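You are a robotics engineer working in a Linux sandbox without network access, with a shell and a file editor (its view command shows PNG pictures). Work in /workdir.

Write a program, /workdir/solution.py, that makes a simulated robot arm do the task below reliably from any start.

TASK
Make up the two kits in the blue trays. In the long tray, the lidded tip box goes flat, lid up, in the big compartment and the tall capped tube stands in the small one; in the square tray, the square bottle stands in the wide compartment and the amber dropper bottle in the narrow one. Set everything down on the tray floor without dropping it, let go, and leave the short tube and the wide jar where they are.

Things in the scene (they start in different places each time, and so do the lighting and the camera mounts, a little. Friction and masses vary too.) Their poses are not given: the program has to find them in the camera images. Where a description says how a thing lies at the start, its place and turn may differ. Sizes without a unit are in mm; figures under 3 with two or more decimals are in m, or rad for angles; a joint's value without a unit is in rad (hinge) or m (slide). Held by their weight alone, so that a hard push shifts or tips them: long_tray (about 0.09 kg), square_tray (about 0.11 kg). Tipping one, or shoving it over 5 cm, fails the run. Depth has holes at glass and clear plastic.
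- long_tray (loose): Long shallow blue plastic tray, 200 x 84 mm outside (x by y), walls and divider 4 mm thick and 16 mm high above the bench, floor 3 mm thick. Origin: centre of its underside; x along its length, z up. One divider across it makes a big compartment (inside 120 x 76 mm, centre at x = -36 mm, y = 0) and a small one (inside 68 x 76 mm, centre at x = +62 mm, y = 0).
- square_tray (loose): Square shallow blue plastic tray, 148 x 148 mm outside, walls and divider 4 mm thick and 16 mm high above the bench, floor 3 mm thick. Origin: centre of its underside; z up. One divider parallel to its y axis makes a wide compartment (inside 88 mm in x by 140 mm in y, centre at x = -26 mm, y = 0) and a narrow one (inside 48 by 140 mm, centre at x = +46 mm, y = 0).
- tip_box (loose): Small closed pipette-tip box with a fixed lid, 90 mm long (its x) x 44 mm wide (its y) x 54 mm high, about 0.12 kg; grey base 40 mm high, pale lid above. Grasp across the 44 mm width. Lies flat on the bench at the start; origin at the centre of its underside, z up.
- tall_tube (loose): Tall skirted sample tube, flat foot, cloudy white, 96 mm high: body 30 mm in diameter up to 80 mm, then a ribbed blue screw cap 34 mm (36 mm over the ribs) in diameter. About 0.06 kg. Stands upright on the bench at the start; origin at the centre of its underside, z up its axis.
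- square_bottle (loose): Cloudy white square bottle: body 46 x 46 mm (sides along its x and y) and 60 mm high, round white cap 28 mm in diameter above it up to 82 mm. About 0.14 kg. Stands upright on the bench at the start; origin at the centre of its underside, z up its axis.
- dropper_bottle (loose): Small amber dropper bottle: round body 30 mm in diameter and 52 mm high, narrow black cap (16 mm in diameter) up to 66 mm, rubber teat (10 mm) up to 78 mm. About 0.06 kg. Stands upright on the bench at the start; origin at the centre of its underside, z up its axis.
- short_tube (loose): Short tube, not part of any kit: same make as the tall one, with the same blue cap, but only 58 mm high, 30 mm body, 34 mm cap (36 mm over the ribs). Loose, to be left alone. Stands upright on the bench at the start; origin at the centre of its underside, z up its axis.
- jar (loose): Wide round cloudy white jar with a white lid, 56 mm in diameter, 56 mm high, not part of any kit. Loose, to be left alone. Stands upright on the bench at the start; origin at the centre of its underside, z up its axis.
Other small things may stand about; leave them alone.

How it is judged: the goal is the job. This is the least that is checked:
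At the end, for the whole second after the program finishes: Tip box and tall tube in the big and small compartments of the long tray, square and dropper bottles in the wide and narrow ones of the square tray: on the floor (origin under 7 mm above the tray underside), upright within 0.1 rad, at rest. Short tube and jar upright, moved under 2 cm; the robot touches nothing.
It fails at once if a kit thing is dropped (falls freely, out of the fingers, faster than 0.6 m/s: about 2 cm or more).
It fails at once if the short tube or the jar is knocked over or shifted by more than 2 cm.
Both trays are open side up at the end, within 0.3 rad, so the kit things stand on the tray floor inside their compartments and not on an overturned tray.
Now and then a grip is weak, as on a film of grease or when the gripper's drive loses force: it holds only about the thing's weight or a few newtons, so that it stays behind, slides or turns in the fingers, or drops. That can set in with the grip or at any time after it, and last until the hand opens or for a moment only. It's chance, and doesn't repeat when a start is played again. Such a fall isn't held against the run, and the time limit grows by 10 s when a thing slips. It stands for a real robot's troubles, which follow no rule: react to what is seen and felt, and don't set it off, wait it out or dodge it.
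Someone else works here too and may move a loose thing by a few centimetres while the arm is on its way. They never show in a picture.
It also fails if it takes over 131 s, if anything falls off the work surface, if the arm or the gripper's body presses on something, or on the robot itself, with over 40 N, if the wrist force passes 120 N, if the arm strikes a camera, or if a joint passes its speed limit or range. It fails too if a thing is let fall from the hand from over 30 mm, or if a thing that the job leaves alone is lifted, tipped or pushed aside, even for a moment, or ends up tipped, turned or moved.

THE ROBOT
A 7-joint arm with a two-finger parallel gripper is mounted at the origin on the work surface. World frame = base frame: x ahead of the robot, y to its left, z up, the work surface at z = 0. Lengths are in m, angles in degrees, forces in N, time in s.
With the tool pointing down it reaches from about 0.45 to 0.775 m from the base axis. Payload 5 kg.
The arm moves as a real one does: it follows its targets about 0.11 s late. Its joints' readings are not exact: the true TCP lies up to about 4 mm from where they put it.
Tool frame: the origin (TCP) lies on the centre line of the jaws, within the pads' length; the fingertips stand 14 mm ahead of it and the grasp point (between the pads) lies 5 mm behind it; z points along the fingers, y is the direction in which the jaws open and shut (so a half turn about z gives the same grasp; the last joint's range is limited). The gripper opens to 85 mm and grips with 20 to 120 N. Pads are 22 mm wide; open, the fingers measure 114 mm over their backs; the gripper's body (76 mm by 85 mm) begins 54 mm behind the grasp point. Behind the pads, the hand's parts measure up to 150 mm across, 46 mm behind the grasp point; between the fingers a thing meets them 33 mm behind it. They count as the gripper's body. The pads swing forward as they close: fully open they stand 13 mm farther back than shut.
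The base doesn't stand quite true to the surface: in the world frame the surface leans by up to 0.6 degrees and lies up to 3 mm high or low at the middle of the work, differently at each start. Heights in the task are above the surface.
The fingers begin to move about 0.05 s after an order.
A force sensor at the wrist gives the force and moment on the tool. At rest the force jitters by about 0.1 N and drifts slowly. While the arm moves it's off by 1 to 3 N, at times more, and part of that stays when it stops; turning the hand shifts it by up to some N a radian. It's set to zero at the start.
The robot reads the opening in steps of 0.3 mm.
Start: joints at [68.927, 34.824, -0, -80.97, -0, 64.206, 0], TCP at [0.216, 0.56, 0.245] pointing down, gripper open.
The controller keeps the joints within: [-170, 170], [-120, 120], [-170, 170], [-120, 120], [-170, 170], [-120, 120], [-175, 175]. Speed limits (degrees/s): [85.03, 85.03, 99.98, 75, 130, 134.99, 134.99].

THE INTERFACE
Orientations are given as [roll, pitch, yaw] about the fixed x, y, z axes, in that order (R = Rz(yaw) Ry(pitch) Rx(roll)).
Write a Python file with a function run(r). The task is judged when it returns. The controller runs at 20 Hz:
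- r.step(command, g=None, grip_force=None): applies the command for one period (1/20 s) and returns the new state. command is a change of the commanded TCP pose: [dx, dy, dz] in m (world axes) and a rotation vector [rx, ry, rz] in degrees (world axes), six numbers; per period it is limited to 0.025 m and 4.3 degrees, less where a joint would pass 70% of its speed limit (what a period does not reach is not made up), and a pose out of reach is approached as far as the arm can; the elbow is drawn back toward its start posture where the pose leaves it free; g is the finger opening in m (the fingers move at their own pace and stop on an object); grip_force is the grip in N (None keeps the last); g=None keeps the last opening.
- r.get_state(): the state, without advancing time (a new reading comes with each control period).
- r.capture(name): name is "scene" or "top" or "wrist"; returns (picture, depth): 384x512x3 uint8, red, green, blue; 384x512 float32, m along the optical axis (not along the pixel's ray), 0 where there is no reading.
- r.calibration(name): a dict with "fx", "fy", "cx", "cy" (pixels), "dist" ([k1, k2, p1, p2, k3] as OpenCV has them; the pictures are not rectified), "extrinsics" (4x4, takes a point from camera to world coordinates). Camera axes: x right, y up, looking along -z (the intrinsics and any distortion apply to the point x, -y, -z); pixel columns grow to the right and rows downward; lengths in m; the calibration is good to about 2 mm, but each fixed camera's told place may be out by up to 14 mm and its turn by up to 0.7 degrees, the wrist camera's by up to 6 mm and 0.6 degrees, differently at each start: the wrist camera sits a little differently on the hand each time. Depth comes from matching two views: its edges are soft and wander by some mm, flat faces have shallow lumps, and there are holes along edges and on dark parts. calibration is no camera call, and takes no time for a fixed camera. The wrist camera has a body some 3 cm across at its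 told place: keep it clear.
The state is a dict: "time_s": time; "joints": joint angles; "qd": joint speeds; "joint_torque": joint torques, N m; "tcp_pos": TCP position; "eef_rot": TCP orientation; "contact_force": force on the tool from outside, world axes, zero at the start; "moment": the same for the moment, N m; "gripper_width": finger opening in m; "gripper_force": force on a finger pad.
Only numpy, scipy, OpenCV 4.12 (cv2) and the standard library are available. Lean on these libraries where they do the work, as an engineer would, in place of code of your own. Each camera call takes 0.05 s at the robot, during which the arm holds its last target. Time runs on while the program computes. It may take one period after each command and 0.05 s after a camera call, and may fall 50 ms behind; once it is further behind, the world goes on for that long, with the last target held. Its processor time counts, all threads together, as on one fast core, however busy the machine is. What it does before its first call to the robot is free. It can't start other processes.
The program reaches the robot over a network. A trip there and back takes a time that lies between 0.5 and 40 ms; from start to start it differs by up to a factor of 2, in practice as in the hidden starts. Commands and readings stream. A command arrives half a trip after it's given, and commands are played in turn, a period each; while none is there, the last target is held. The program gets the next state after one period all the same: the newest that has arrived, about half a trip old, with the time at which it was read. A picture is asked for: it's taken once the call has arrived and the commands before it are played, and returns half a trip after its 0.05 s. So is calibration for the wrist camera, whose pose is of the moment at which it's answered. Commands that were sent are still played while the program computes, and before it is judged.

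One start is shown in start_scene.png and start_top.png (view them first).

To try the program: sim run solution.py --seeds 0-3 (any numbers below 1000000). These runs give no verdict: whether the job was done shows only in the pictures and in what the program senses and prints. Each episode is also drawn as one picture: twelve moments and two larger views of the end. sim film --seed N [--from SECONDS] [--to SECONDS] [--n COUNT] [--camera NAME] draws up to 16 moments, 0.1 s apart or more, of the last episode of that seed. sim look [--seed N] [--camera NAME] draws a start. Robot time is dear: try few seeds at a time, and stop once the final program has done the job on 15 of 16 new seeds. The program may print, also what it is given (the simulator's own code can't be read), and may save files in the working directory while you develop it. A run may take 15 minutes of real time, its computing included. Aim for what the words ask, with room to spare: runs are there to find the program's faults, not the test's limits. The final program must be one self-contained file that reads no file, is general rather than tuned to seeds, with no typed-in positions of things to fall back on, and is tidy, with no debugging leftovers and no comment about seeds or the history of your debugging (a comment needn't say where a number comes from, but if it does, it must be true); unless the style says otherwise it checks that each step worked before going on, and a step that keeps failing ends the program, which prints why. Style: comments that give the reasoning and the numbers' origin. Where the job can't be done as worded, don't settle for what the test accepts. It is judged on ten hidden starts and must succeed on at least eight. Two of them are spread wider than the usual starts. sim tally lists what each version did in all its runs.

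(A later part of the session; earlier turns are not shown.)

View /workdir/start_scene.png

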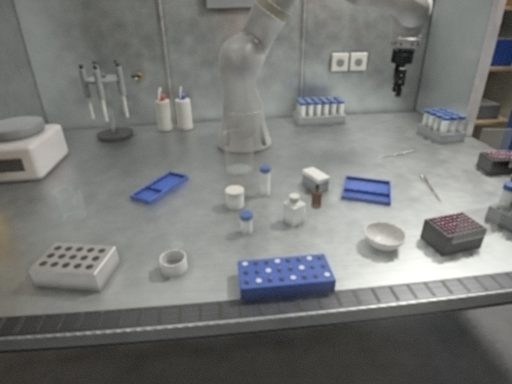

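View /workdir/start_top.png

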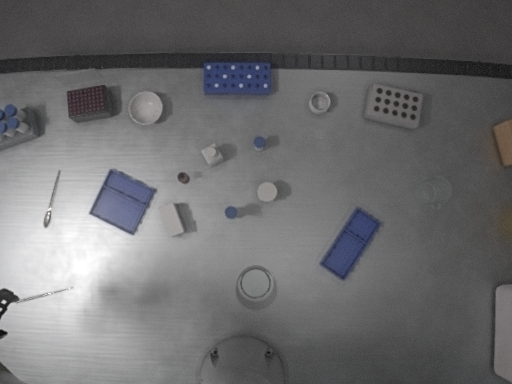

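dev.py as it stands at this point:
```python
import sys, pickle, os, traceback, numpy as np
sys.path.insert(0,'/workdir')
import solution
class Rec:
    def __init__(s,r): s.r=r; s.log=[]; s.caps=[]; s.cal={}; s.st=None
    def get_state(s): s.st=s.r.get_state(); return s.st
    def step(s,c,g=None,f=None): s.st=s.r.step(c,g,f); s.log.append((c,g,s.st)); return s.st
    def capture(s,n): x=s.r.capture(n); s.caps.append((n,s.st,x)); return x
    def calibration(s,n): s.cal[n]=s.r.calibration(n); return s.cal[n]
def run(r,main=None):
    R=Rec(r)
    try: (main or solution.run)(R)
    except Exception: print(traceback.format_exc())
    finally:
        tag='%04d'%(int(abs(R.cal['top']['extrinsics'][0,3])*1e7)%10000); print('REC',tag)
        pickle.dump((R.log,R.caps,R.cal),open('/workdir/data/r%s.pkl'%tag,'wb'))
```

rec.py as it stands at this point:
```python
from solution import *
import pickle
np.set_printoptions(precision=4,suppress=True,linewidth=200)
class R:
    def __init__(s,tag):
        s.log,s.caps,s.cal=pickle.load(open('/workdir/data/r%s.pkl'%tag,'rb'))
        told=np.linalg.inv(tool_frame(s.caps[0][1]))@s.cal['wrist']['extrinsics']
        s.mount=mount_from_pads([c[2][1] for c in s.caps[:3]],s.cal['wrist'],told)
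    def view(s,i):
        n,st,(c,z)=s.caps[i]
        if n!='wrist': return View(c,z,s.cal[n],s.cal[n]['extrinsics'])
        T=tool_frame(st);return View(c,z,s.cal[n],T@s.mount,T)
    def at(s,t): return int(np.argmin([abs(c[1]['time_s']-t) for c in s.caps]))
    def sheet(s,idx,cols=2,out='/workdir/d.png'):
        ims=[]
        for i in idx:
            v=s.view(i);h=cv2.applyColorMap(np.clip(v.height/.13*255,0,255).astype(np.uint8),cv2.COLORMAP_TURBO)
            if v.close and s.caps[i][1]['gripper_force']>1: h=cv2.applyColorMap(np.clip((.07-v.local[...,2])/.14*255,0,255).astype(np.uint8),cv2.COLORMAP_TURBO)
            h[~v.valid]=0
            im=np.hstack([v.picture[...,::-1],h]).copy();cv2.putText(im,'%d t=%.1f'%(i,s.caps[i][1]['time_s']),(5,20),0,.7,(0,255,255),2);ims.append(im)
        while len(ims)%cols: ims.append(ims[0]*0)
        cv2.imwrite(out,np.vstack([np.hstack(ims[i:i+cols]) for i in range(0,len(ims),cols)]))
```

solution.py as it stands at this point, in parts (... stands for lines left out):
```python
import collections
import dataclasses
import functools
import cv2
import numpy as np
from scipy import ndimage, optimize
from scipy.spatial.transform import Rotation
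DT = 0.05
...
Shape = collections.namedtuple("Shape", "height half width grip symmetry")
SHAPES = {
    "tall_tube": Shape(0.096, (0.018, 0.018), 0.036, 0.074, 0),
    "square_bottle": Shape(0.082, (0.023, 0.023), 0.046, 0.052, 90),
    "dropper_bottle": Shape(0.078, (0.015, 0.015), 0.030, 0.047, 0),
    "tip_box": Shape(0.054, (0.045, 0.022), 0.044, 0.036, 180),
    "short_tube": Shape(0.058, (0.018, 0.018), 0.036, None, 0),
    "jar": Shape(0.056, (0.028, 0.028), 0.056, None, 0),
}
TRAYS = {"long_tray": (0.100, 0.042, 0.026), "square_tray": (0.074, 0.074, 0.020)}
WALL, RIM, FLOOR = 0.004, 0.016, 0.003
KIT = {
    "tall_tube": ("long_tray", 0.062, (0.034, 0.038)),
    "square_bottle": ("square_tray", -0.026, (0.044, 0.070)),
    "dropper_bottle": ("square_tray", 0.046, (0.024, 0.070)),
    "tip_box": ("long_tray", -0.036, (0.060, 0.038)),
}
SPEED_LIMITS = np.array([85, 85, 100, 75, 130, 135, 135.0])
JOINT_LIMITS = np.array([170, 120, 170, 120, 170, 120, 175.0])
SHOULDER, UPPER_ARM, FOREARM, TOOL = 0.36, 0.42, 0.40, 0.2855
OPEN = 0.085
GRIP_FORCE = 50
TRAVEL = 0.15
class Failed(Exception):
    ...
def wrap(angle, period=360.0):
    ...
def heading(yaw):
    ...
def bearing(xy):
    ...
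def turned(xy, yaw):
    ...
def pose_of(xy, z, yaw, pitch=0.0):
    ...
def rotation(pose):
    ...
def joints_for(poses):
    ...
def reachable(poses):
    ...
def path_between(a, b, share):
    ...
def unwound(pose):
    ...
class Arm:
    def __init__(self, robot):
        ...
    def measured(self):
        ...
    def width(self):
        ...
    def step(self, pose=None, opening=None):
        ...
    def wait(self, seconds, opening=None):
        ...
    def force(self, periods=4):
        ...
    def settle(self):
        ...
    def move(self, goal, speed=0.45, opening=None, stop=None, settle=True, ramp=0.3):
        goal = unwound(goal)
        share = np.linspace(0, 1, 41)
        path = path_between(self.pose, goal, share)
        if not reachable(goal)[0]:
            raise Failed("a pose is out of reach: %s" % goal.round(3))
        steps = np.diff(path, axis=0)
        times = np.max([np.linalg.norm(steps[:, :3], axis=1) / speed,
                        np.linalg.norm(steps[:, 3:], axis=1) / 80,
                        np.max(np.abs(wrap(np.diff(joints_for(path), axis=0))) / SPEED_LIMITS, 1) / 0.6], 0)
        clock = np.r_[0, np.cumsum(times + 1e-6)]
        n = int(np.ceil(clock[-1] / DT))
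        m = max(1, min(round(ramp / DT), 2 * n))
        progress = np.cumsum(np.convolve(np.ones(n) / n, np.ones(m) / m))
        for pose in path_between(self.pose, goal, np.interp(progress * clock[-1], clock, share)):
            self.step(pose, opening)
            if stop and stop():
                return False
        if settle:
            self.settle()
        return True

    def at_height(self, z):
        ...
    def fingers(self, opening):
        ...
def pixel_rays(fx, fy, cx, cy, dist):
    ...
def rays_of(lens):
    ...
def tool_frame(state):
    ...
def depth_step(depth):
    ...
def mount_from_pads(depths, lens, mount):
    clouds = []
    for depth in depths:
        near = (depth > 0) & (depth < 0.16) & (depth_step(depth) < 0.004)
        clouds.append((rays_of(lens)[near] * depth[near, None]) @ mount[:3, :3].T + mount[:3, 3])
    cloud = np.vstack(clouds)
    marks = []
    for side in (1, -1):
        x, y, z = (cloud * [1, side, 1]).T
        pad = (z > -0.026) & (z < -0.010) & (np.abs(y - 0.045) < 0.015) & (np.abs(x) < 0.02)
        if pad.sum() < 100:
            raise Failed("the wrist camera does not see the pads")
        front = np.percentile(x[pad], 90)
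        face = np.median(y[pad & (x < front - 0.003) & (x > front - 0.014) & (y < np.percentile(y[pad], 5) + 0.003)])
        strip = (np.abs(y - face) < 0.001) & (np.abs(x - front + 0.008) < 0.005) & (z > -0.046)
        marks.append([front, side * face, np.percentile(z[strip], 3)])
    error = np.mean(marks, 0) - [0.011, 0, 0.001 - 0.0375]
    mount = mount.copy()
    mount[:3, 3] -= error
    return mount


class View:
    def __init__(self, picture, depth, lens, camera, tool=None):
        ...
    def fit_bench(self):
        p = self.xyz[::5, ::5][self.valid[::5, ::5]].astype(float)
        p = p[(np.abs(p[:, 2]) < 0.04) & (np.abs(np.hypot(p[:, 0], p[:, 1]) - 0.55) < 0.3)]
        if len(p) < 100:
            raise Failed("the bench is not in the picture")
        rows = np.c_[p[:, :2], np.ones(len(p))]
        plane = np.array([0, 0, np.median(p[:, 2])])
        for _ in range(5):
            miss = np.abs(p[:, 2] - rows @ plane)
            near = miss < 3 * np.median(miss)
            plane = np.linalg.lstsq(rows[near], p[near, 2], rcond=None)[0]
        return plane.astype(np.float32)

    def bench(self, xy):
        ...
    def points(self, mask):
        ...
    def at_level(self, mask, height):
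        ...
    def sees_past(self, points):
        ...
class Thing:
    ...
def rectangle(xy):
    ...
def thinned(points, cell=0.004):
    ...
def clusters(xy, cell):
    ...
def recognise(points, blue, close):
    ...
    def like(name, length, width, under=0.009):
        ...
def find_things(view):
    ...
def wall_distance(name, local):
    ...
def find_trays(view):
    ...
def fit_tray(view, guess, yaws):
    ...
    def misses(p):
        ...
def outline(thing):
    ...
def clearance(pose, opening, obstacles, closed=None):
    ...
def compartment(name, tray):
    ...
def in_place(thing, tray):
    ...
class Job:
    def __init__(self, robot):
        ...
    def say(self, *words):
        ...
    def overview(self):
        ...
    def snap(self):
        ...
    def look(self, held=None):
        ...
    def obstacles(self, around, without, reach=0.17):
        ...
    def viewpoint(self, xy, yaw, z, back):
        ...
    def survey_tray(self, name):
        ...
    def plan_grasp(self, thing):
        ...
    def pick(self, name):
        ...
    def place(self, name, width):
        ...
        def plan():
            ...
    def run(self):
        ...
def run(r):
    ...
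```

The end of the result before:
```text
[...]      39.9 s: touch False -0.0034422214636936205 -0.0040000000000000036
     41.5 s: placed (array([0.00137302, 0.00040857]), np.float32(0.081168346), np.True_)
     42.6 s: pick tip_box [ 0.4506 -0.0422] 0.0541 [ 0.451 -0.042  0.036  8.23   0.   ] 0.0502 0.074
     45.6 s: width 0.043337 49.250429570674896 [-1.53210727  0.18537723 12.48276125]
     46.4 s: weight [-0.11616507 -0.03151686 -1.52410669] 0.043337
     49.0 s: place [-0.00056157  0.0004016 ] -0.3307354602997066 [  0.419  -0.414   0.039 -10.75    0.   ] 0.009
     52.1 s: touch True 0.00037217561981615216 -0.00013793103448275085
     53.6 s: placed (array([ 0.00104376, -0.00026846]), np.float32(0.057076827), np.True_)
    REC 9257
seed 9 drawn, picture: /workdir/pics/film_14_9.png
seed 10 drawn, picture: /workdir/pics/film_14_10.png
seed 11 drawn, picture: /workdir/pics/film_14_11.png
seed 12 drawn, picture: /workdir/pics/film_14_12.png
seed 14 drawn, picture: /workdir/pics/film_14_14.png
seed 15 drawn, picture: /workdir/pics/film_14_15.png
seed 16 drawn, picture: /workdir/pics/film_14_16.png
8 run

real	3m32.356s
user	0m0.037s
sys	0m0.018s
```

```bash
cd /workdir; python3 - <<'E'
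from rec import *
for tag,a,b in(('6447',31.2,38.2),('9257',32,40.3)):
    r=R(tag);print(tag)
    for c,g,s in r.log[::4]:
        if a<s['time_s']<b: print(round(s['time_s'],2),s['tcp_pos'],s['contact_force'][2].round(2),round(s['gripper_force'],2),round(s['gripper_width'],4))
r=R('7107');v=r.view(3)
for t in find_things(v): print(t.name,t.xy,t.top,rectangle(t.points[t.points[:,2]>t.top-.012][:,:2]),len(t.points))
ims=[]
for tag in('2191','7107'):
    v=R(tag).view(3);a=v.picture[...,::-1].copy();b=a.copy();b[v.blue]=(0,0,255);b[v.amber]=(0,255,0);b[~v.valid&~v.amber]=(0,255,255);ims.append(np.hstack([a,b]))
r=R('6447');r.sheet([r.at(t) for t in (31.6,32.4,35.5,37)])
cv2.imwrite('d.png',np.vstack([np.hstack(ims),cv2.imread('d.png')]))
E
```

View /workdir/d.png

```text
6447
31.27 [0.5977 0.0691 0.0509] -0.02 0.0 0.033
31.48 [0.5978 0.0691 0.0511] 7.56 48.83 0.0281
31.73 [0.5977 0.0691 0.051 ] -0.54 2.19 0.0298
31.93 [0.5977 0.0691 0.0557] -0.5 1.73 0.0298
32.13 [0.5977 0.0691 0.062 ] -0.07 2.08 0.0298
32.33 [0.5977 0.0692 0.0629] -0.39 2.12 0.0296
32.59 [0.5976 0.0691 0.0653] -2.25 49.22 0.0267
32.79 [0.5975 0.0691 0.0908] -1.94 49.22 0.0267
32.99 [0.5978 0.0691 0.1349] -0.79 49.22 0.0267
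33.19 [0.5979 0.0692 0.1686] 0.53 49.23 0.0267
33.46 [0.5977 0.069  0.1757] -0.67 49.22 0.0267
33.66 [0.6001 0.0567 0.1758] 0.33 49.22 0.0267
33.86 [0.6061 0.0144 0.1758] -1.42 49.22 0.0267
34.06 [ 0.6094 -0.0362  0.1758] -0.28 49.22 0.0267
34.26 [ 0.6083 -0.0874  0.1758] 0.02 49.23 0.0267
34.46 [ 0.6031 -0.1387  0.1758] 0.44 49.23 0.0267
34.66 [ 0.5934 -0.1896  0.1758] -0.86 49.24 0.0267
34.86 [ 0.5795 -0.24    0.1758] -1.18 49.25 0.0267
35.06 [ 0.5612 -0.2893  0.1758] -1.05 49.25 0.0267
35.26 [ 0.5447 -0.3253  0.1758] -0.75 49.25 0.0267
35.46 [ 0.5411 -0.3327  0.1758] -0.63 49.25 0.0267
35.73 [ 0.5459 -0.3308  0.1758] -0.2 49.25 0.0267
35.92 [ 0.5668 -0.3217  0.1758] -1.13 49.25 0.0267
36.12 [ 0.5766 -0.3171  0.1737] 0.97 49.25 0.0267
36.33 [ 0.5768 -0.3171  0.1526] 0.83 49.25 0.0267
36.52 [ 0.5768 -0.3171  0.1162] -0.59 49.25 0.0267
36.73 [ 0.5766 -0.3169  0.0883] -1.79 49.24 0.0267
36.99 [ 0.5767 -0.317   0.0823] -0.55 49.25 0.0267
37.19 [ 0.5767 -0.317   0.0824] -0.43 49.25 0.0267
37.39 [ 0.5768 -0.317   0.0787] -0.12 49.25 0.0267
37.59 [ 0.5767 -0.317   0.0711] -0.96 49.25 0.0267
37.79 [ 0.5773 -0.3173  0.0646] 66.11 56.42 0.0267
37.99 [ 0.577  -0.3172  0.0655] 5.62 49.98 0.0267
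9257
32.16 [ 0.5783 -0.0164  0.0507] 7.8 48.82 0.0281
32.36 [ 0.5782 -0.0164  0.0505] -0.59 15.49 0.0293
32.62 [ 0.5781 -0.0164  0.0521] -0.89 8.95 0.0296
32.83 [ 0.5782 -0.0164  0.0591] -0.37 8.95 0.0296
33.02 [ 0.5782 -0.0164  0.0623] -0.39 8.95 0.0296
33.29 [ 0.5782 -0.0164  0.0625] -1.08 8.95 0.0296
33.49 [ 0.578  -0.0164  0.0739] -2.3 8.95 0.0296
33.69 [ 0.5782 -0.0164  0.1118] -0.63 8.95 0.0296
33.89 [ 0.5784 -0.0164  0.1544] 0.45 8.96 0.0296
34.09 [ 0.5784 -0.0164  0.174 ] 0.37 8.96 0.0296
34.36 [ 0.5771 -0.0141  0.175 ] -0.25 8.95 0.0296
34.56 [0.5667 0.01   0.175 ] -1.18 8.95 0.0296
34.76 [0.5464 0.0495 0.175 ] -0.84 8.95 0.0296
34.96 [0.5229 0.0868 0.175 ] -0.71 8.95 0.0296
35.16 [0.4969 0.121  0.175 ] -2.63 8.95 0.0296
35.36 [0.4688 0.1518 0.175 ] -0.99 8.95 0.0296
35.56 [0.4391 0.1791 0.175 ] 0.62 8.95 0.0296
35.76 [0.4159 0.1972 0.175 ] 0.06 8.95 0.0296
35.96 [0.411  0.2007 0.175 ] -0.31 8.95 0.0296
36.23 [0.4148 0.2026 0.175 ] -0.17 8.95 0.0296
36.42 [0.4342 0.2113 0.1751] -1.27 8.95 0.0296
36.62 [0.4467 0.217  0.1745] 0.08 8.95 0.0296
36.83 [0.4475 0.2173 0.1594] 0.33 8.95 0.0296
37.02 [0.4475 0.2173 0.125 ] -0.89 8.95 0.0296
37.23 [0.4473 0.2172 0.0928] -1.47 8.95 0.0296
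37.42 [0.4473 0.2172 0.0824] -1.15 8.95 0.0296
37.69 [0.4474 0.2173 0.0821] -0.72 8.95 0.0296
37.89 [0.4475 0.2173 0.0801] 0.04 8.95 0.0296
38.09 [0.4474 0.2173 0.0727] -0.3 8.95 0.0296
38.29 [0.4474 0.2173 0.065 ] -0.75 8.95 0.0296
38.49 [0.4473 0.2173 0.0575] -0.83 8.95 0.0296
38.69 [0.4474 0.2173 0.0547] -0.81 8.95 0.0296
38.89 [0.4474 0.2173 0.0537] -0.67 8.95 0.0296
39.09 [0.4474 0.2173 0.0527] 0.07 9.0 0.0296
39.29 [0.4474 0.2173 0.0518] 0.97 8.95 0.0296
39.49 [0.4474 0.2173 0.0508] 1.03 8.95 0.0296
39.69 [0.4474 0.2173 0.0499] 0.88 8.96 0.0296
39.89 [0.4474 0.2173 0.0489] 0.86 8.95 0.0296
40.09 [0.4474 0.2173 0.0485] -0.53 8.84 0.0296
other [ 0.1317 -0.7664] 0.051343434 (array([ 0.0966, -0.7656]), 0.19213746643066407, 0.013540287971496583, 1.1782753467559814) 289
short_tube [0.472  0.1132] 0.05403503 (array([0.4733, 0.113 ]), 0.026676618576049804, 0.020446285247802735, 72.49790954589844) 70
other [0.5368 0.097 ] 0.09281478 (array([0.5349, 0.1009]), 0.025015321731567383, 0.019671201705932617, 0.9511955380439758) 72
tip_box [ 0.5787 -0.0025] 0.05385249 (array([ 0.5789, -0.0023]), 0.08028141021728516, 0.0408245735168457, 136.2673797607422) 326
jar [0.6814 0.0952] 0.055398732 (array([0.6765, 0.0934]), 0.04597756958007813, 0.043874767303466795, 90.38620662689209) 193
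square_bottle [0.6743 0.0166] 0.08041245 (array([0.6743, 0.0166]), 0.03169951629638672, 0.022962411880493163, 72.87023162841797) 130
dropper_bottle [ 0.6966 -0.0835] 0.06917792 (array([ 0.6966, -0.0835]), 0.013352655410766601, 0.008670034408569336, 0.07516279071569443) 28
other [0.7471 0.2831] 0.023561873 (array([0.7471, 0.2831]), 0.011720531463623047, 0.005163597106933594, 118.7876148223877) 7
other [0.7672 0.3343] 0.0258907 (array([0.7672, 0.3343]), 0.026230236053466797, 0.007789743900299072, 18.28375244140625) 22
other [0.8025 0.2605] 0.022460237 (array([0.8025, 0.2605]), 0.008562533378601075, 0.005695321559906006, 57.94152069091797) 4
other [0.8417 0.0241] 0.03349927 (array([0.8417, 0.0241]), 0.19201388549804688, 0.016092987060546876, 90.18797551095486) 268
```

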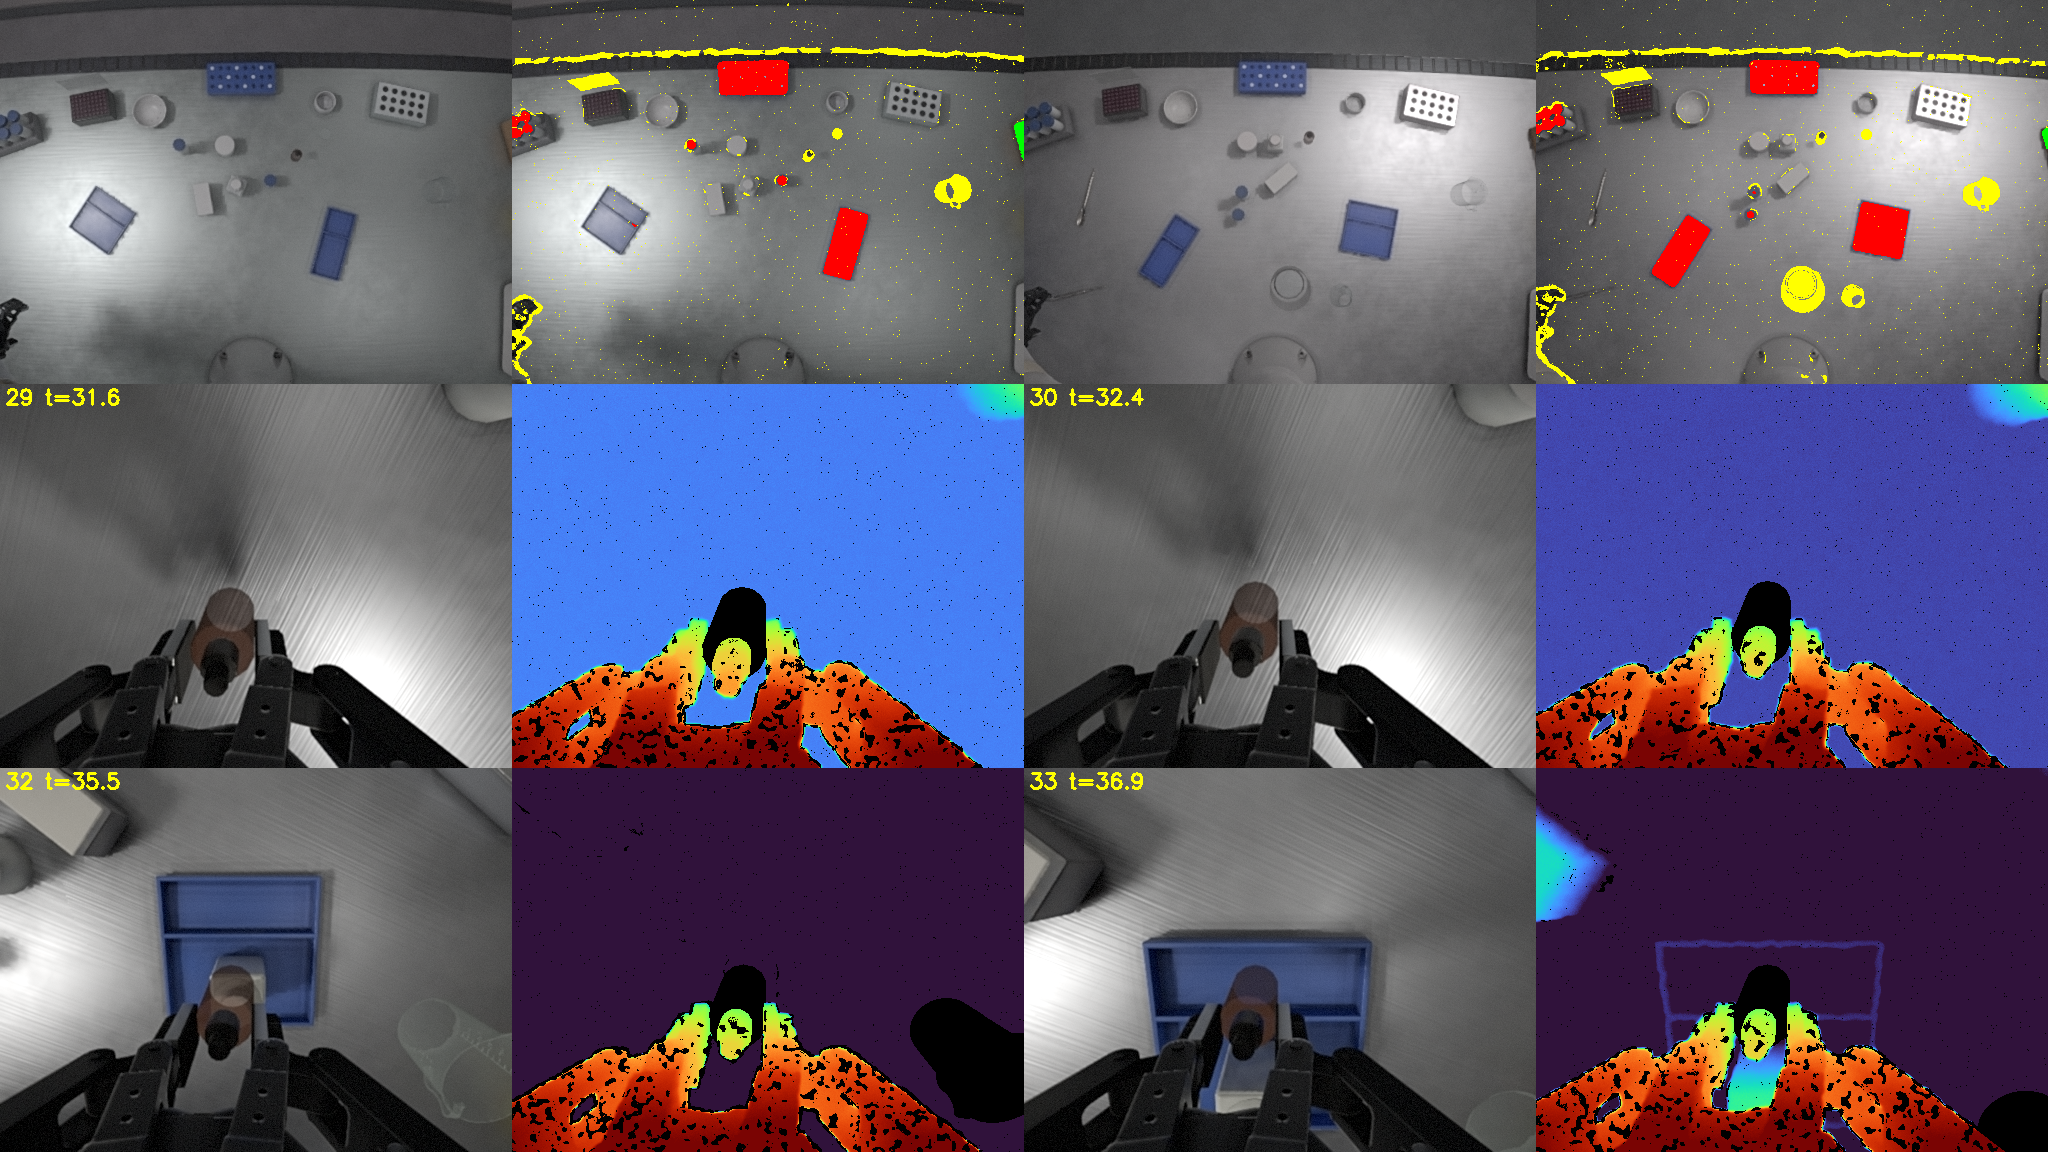

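```bash
cd /workdir; rm data/r9753.pkl; python3 - <<'E'
from rec import *
import glob
for f in sorted(glob.glob('data/r*.pkl')):
    r=R(f[6:10]);v=r.view(3);c=cv2.blur(v.picture,(3,3)).astype(float);b=c[...,2]-c[...,:2].mean(-1)
    m=v.valid&(abs(v.height)<.02)&(np.hypot(*v.xyz[...,:2].transpose(2,0,1))<.78)
    o=[]
    for t in find_things(v):
        if t.top>.05 and np.hypot(*t.xy)<.78:
            k=(np.linalg.norm(v.xyz[...,:2]-t.xy,axis=-1)<.05)&(v.height>t.top-.012)&v.firm;o.append('%s %.0f'%(t.name[:5],np.median(b[k])))
    print(f,np.percentile(b[m],[5,50,90,93,95,97,99]).round(),o)
r=R('4990');im=np.zeros((700,1800,3),np.uint8)
for k,(t,n) in enumerate(((8.4,'tall_tube'),(20.3,'square_bottle'),(32.4,'dropper_bottle'),(44.7,'tip_box'))):
    v=r.view(r.at(t));L=v.local[v.firm&(abs(v.local[...,1])<.005)]*1000
    x0=200+k*430;L[:,2]=SHAPES[n].grip*1000-L[:,2]
    for g in range(0,111,10): cv2.line(im,(x0-200,650-5*g),(x0+230,650-5*g),(60,60,60))
    for g in range(-40,41,10): cv2.line(im,(x0+5*g,0),(x0+5*g,700),(60,60,60) if g else (0,0,255))
    for x,_,z in L:
        if abs(x)<50: cv2.circle(im,(int(x0+5*x),int(650-5*z)),0,(255,255,255))
cv2.imwrite('d.png',im)
E
```

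View /workdir/d.png

```text
data/r2191.pkl [ 0.  2.  2.  3.  9. 22. 42.] ['other -0', 'tip_b 0', 'squar 1', 'short 28', 'dropp -2', 'jar 0', 'tall_ 25']
data/r4990.pkl [ 1.  2.  4.  4. 12. 32. 36.] ['other -1', 'short 22', 'tip_b -1', 'squar -1', 'dropp -4', 'jar -2', 'tall_ 34']
data/r5290.pkl [ 4.  4.  6.  7. 14. 46. 54.] ['other 0', 'jar 0', 'tall_ 33', 'tip_b 0', 'dropp -4', 'squar 0', 'short 30']
data/r5413.pkl [ 1.  2.  3.  4. 12. 30. 46.] ['other -1', 'tip_b -2', 'squar -2', 'short 32', 'tall_ 38', 'dropp -6', 'jar -3']
data/r6358.pkl [ 0.  1.  2.  2. 12. 42. 48.] ['other -2', 'tall_ 28', 'tip_b -0', 'squar -1', 'jar -2', 'dropp -4', 'short 26']
data/r6447.pkl [ 4.  6. 10. 10. 12. 40. 47.] ['other 0', 'short 28', 'jar 0', 'tall_ 28', 'tip_b -0', 'dropp -4', 'squar 0']
data/r7107.pkl [ 0.  1.  2.  2. 14. 43. 52.] ['other 0', 'short 22', 'other 20', 'tip_b -2', 'jar -2', 'squar -2', 'dropp -2']
data/r9257.pkl [ 0.  0.  1.  2. 11. 36. 50.] ['tip_b -1', 'short 32', 'tall_ 32', 'dropp -5', 'squar 0', 'jar -1']
```

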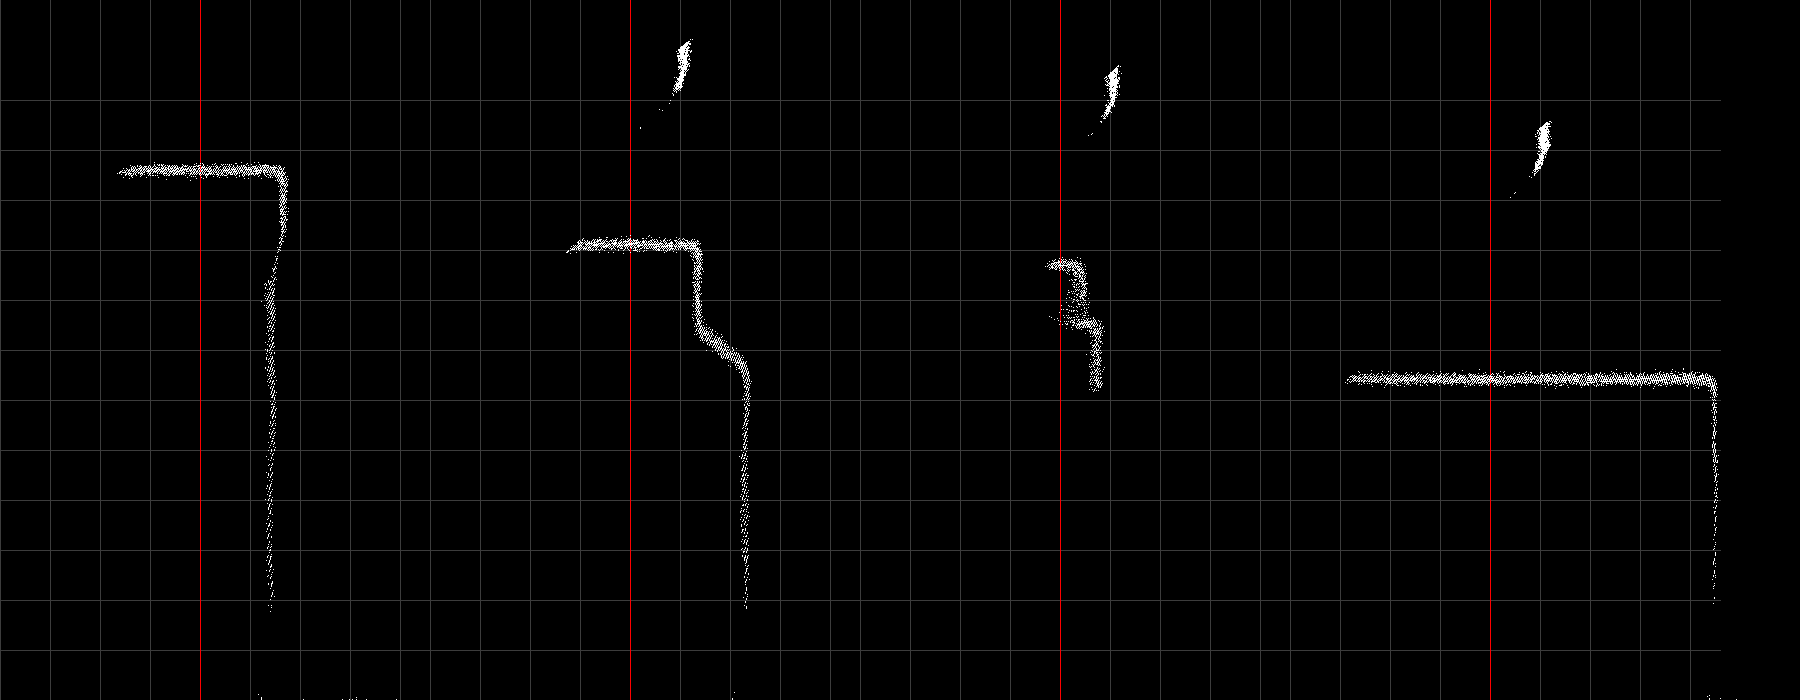

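```bash
cd /workdir; cp solution.py v1.py; cat > solution.py <<'E'
"""Make up the two kits in the blue trays.

The top camera only says roughly where things are: its told pose can put them
some 25 mm out. Everything the hand goes to is measured again with the wrist
camera, whose mounting error is first taken out by looking at the pads.

Each kit thing goes round one loop: find it, and by what is seen either leave it
(it is in its compartment), take it there (it stands), or stand it up (it fell).
A step that goes wrong leaves the hand empty and starts that loop again, which
is all the recovery that weak grips and moved things need.

Units are m, degrees, N and s. A pose is [x, y, z, yaw, pitch]: pitch 0 points
the tool down, and a positive pitch leans the hand toward its heading. Things
and planned poses have their height above the bench for z; Job.in_base adds the
measured height of the bench before the arm goes there.
"""
import dataclasses
import functools
import itertools

import cv2
import numpy as np
from scipy import ndimage, optimize
from scipy.spatial.transform import Rotation


class Failed(Exception):
    """A step did not work; the text says why."""


def wrap(angle):
    return (angle + 180) % 360 - 180


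def heading(yaw):
    return np.array([np.cos(np.radians(yaw)), np.sin(np.radians(yaw))])


def bearing(xy):
    return np.degrees(np.arctan2(xy[1], xy[0]))


def turned(xy, yaw):
    cos, sin = heading(yaw)
    return np.asarray(xy) @ np.array([[cos, sin], [-sin, cos]])


def apart(a, b):
    """Distance over the bench between points, or between points and one point."""
    return np.linalg.norm(np.asarray(a)[..., :2] - np.asarray(b)[..., :2], axis=-1)


def thinned(points, cell=0.004):
    """The highest point in each cell of a grid over the bench."""
    points = points[np.argsort(-points[:, 2])]
    cells = np.floor(points[:, :2] / cell).astype(np.int64) @ [100000, 1]
    return points[np.unique(cells, return_index=True)[1]]


# ------------------------------------------------------------------ the things

@dataclasses.dataclass(eq=False)
class Shape:
    """A stack of solids, each (half length, half width or None if round, bottom, top).

    The jaws always close along the shape's y. The three grips are distances of the
    TCP from the underside: for a standing thing, for standing up a fallen one (near
    the top, so the hand stays off the bench), and for shifting a fallen one (near the
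    middle, so it does not swing). A standing thing's top is at most 31 mm behind the
    TCP, against the 38 mm at which it would meet the hand.
    """
    solids: tuple
    symmetry: int               # the turn that gives the same grasp; 0 if any does
    grip: float = None
    end_grip: float = None
    middle_grip: float = None

    def __post_init__(self):
        self.height = self.solids[-1][3]
        self.half_length = max(s[0] for s in self.solids)
        self.width = 2 * max(s[1] or s[0] for s in self.solids)
        points = []
        for hx, hy, bottom, top in self.solids:
            for z in np.linspace(bottom, top, int((top - bottom) / 0.008) + 2):
                xy = np.mgrid[-1:1:(int(hx / 0.004) + 3) * 1j, -1:1:7j].reshape(2, -1).T
                if hy is None:
                    xy = xy / np.maximum(1, np.hypot(*xy.T))[:, None]
                points.append(np.c_[xy * [hx, hy or hx], np.full(len(xy), z)])
        self.points = np.vstack(points)

    def distance(self, points):
        """Signed distance from the surface, for points in the shape's frame."""
        x, y, z = np.abs(points[:, 0]), np.abs(points[:, 1]), points[:, 2]
        distances = []
        for hx, hy, bottom, top in self.solids:
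            sides = [np.hypot(x, y) - hx] if hy is None else [x - hx, y - hy]
            beyond = np.array(sides + [np.maximum(bottom - z, z - top)])
            distances.append(np.linalg.norm(np.maximum(beyond, 0), axis=0) + np.minimum(beyond.max(0), 0))
        return np.min(distances, 0)


# Sizes are the task's. The square bottle's sloping shoulder, which the task does not
# give, is a step that follows its profile in the wrist camera's depth.
SHAPES = {
    "tall_tube": Shape(((0.015, None, 0, 0.080), (0.017, None, 0.080, 0.096)), 0, 0.074, 0.086, 0.050),
    "square_bottle": Shape(((0.023, 0.023, 0, 0.058), (0.018, None, 0.058, 0.062),
                            (0.014, None, 0.062, 0.082)), 90, 0.052, 0.048, 0.035),
    "dropper_bottle": Shape(((0.015, None, 0, 0.052), (0.008, None, 0.052, 0.066),
                             (0.005, None, 0.066, 0.078)), 0, 0.047, 0.040, 0.030),
    "tip_box": Shape(((0.045, 0.022, 0, 0.054),), 180, 0.036, 0.034, 0.027),
    "short_tube": Shape(((0.015, None, 0, 0.042), (0.018, None, 0.042, 0.058)), 0),
    "jar": Shape(((0.028, None, 0, 0.056),), 0),
}
# A tip box on its long side cannot be turned lid up in one go, as the jaws would have
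# to span its 90 mm. It is taken across its 54 mm and stood on its end first.
BOX_ON_SIDE = Shape(((0.022, 0.027, 0, 0.090),), 180, 0.070, 0.070, 0.045)

# Half length, half width and the divider's x.
TRAYS = {"long_tray": (0.100, 0.042, 0.026), "square_tray": (0.074, 0.074, 0.020)}
WALL, RIM, FLOOR = 0.004, 0.016, 0.003

# Tray, the compartment's x and its half size. Tallest first: what is left is then lower
# and less in the way of the hand.
KIT = {
    "tall_tube": ("long_tray", 0.062, (0.034, 0.038)),
    "square_bottle": ("square_tray", -0.026, (0.044, 0.070)),
    "dropper_bottle": ("square_tray", 0.046, (0.024, 0.070)),
    "tip_box": ("long_tray", -0.036, (0.060, 0.038)),
}
FALLEN = 25     # a thing that leans more than this is stood up before it goes to its tray


@dataclasses.dataclass(eq=False)
class Thing:
    name: str
    shape: Shape
    foot: np.ndarray            # the centre of its underside
    yaw: float = 0.0
    lean: float = 0.0           # about its y, top toward its heading
    roll: float = 0.0
    gone: bool = False          # it is known not to be here any more

    @functools.cached_property
    def turn(self):
        return Rotation.from_euler("xyz", [self.roll, self.lean, self.yaw], degrees=True)

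    @functools.cached_property
    def points(self):
        return self.point(self.shape.points)

    @functools.cached_property
    def outline(self):
        return thinned(self.points)

    @property
    def xy(self):
        return self.point([0, 0, self.shape.height / 2])[:2]

    @property
    def top(self):
        return self.points[:, 2].max()

    @property
    def bottom(self):
        return self.points[:, 2].min()

    @property
    def core(self):
        """Points some mm inside it: no line of sight passes them while it is there."""
        core = self.point(self.shape.points * [0.75, 0.75, 0.92])
        return core[core[:, 2] > 0.012]

    def point(self, local):
        return self.foot + self.turn.apply(local)

    def distance(self, points):
        return self.shape.distance(self.turn.apply(points - self.foot, inverse=True))


def wall_distance(name, local):
    """Distance from the nearest centre line of a tray's walls, in the tray's frame."""
    hx, hy, divider = TRAYS[name]
    x, y = local[..., 0], local[..., 1]
    dx, dy = np.abs(x) - (hx - WALL / 2), np.abs(y) - (hy - WALL / 2)
    return np.minimum(np.hypot(dy, np.maximum(dx, 0)),
                      np.hypot(np.minimum(np.abs(dx), np.abs(x - divider)), np.maximum(dy, 0)))


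@dataclasses.dataclass(eq=False)
class Tray:
    name: str
    xy: np.ndarray
    yaw: float

    @functools.cached_property
    def outline(self):
        hx, hy, _ = TRAYS[self.name]
        grid = np.mgrid[WALL / 2 - hx:hx:WALL, WALL / 2 - hy:hy:WALL].reshape(2, -1).T
        heights = np.where(wall_distance(self.name, grid) < WALL / 2, RIM, FLOOR)
        return np.c_[self.xy + turned(grid, self.yaw), heights]

    def compartment(self, name):
        return self.xy + KIT[name][1] * heading(self.yaw)

    def holds(self, thing):
        """Whether a kit thing stands on the floor of its compartment, give or take the camera's 3 mm."""
        local = turned(thing.points[:, :2] - self.compartment(thing.name), -self.yaw)
        return bool(not thing.gone and np.all(np.abs(local) < np.add(KIT[thing.name][2], 0.004))
                    and np.hypot(thing.lean, thing.roll) < 4 and thing.bottom < FLOOR + 0.004)


@dataclasses.dataclass(eq=False)
class Blob:
    """Something that stands on the bench and has no name."""
    points: np.ndarray

    @functools.cached_property
    def outline(self):
        return thinned(self.points)

    @property
    def xy(self):
        return self.outline[:, :2].mean(0)


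# --------------------------------------------------------------------- the arm

DT = 0.05
SPEED_LIMITS = np.array([85, 85, 100, 75, 130, 135, 135])
# The joint ranges less a margin. It is widest on the last joint, which the controller's
# free swing of the elbow was seen to move by 10 degrees against the model below.
JOINT_RANGE = np.array([165, 115, 165, 119, 165, 115, 163])
# Link lengths of a KUKA iiwa 14, whose limits this arm has; they reproduce the start pose.
SHOULDER, UPPER_ARM, FOREARM, TOOL = 0.36, 0.42, 0.40, 0.2855
OPEN = 0.085
FINGERTIP = 0.014
GRIP_FORCE = 50         # the heaviest thing weighs 1.4 N; the rest keeps it from pivoting
TRAVEL = 0.15           # fingertips 37 mm over the tall tube in its tray


def pose_of(xy, z, yaw, pitch=0.0):
    """The yaw is kept within half a turn of the bearing, so moves never cross the last joint's stop."""
    return np.array([xy[0], xy[1], z, bearing(xy) + wrap(yaw - bearing(xy)), pitch])


def at_height(pose, z):
    return np.r_[pose[:2], z, pose[3:]]


def rotation(pose):
    angles = np.stack([np.full_like(pose[..., 3], 180), pose[..., 4], pose[..., 3]], -1)
    return Rotation.from_euler("xyz", angles, degrees=True)


def joints_for(poses):
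    """Inverse kinematics with the elbow up, the posture that the controller draws toward."""
    poses = np.atleast_2d(poses)
    tool = rotation(poses)
    x, y, z = (poses[:, :3] - tool.apply([0, 0, TOOL]) - [0, 0, SHOULDER]).T
    cos = (x * x + y * y + z * z - UPPER_ARM ** 2 - FOREARM ** 2) / (2 * UPPER_ARM * FOREARM)
    elbow = np.arccos(np.clip(cos, -1, 1))
    base = np.arctan2(y, x)
    shoulder = (np.arctan2(np.hypot(x, y), z)
                - np.arctan2(FOREARM * np.sin(elbow), UPPER_ARM + FOREARM * np.cos(elbow)))
    m = (Rotation.from_euler("ZY", np.c_[base, shoulder + elbow]).inv() * tool).as_matrix()
    return np.degrees(np.c_[base, shoulder, 0 * base, -elbow, np.arctan2(m[:, 1, 2], m[:, 0, 2]),
                            np.arccos(np.clip(m[:, 2, 2], -1, 1)), np.arctan2(-m[:, 2, 1], m[:, 2, 0])])


def reachable(*poses):
    """Within the joint ranges, and with neither elbow nor wrist stretched straight."""
    joints = joints_for(np.vstack(poses))
    return bool(np.all(np.abs(joints) < JOINT_RANGE) and np.all(joints[:, 3] < -14) and np.all(joints[:, 5] > 15))


def path_between(start, goal, shares=np.linspace(0, 1, 41)):
    """Paths curve round the base: a straight line from tray to tray would cut inside the reach."""
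    a, b = (np.r_[np.hypot(*p[:2]), np.arctan2(p[1], p[0]), p[2:]] for p in (start, goal))
    path = a + np.asarray(shares)[:, None] * (b - a)
    path[:, :2] = path[:, :1] * np.c_[np.cos(path[:, 1]), np.sin(path[:, 1])]
    return path


class Arm:
    """Keeps the commanded pose, since the robot takes only changes of it."""

    def __init__(self, robot):
        self.robot = robot
        self.state = robot.get_state()
        self.pose = self.measured()

    def measured(self):
        _, pitch, yaw = self.state["eef_rot"]
        return pose_of(self.state["tcp_pos"], self.state["tcp_pos"][2], yaw, pitch)

    @property
    def width(self):
        return self.state["gripper_width"]

    def step(self, pose=None, opening=None):
        pose = self.pose if pose is None else pose
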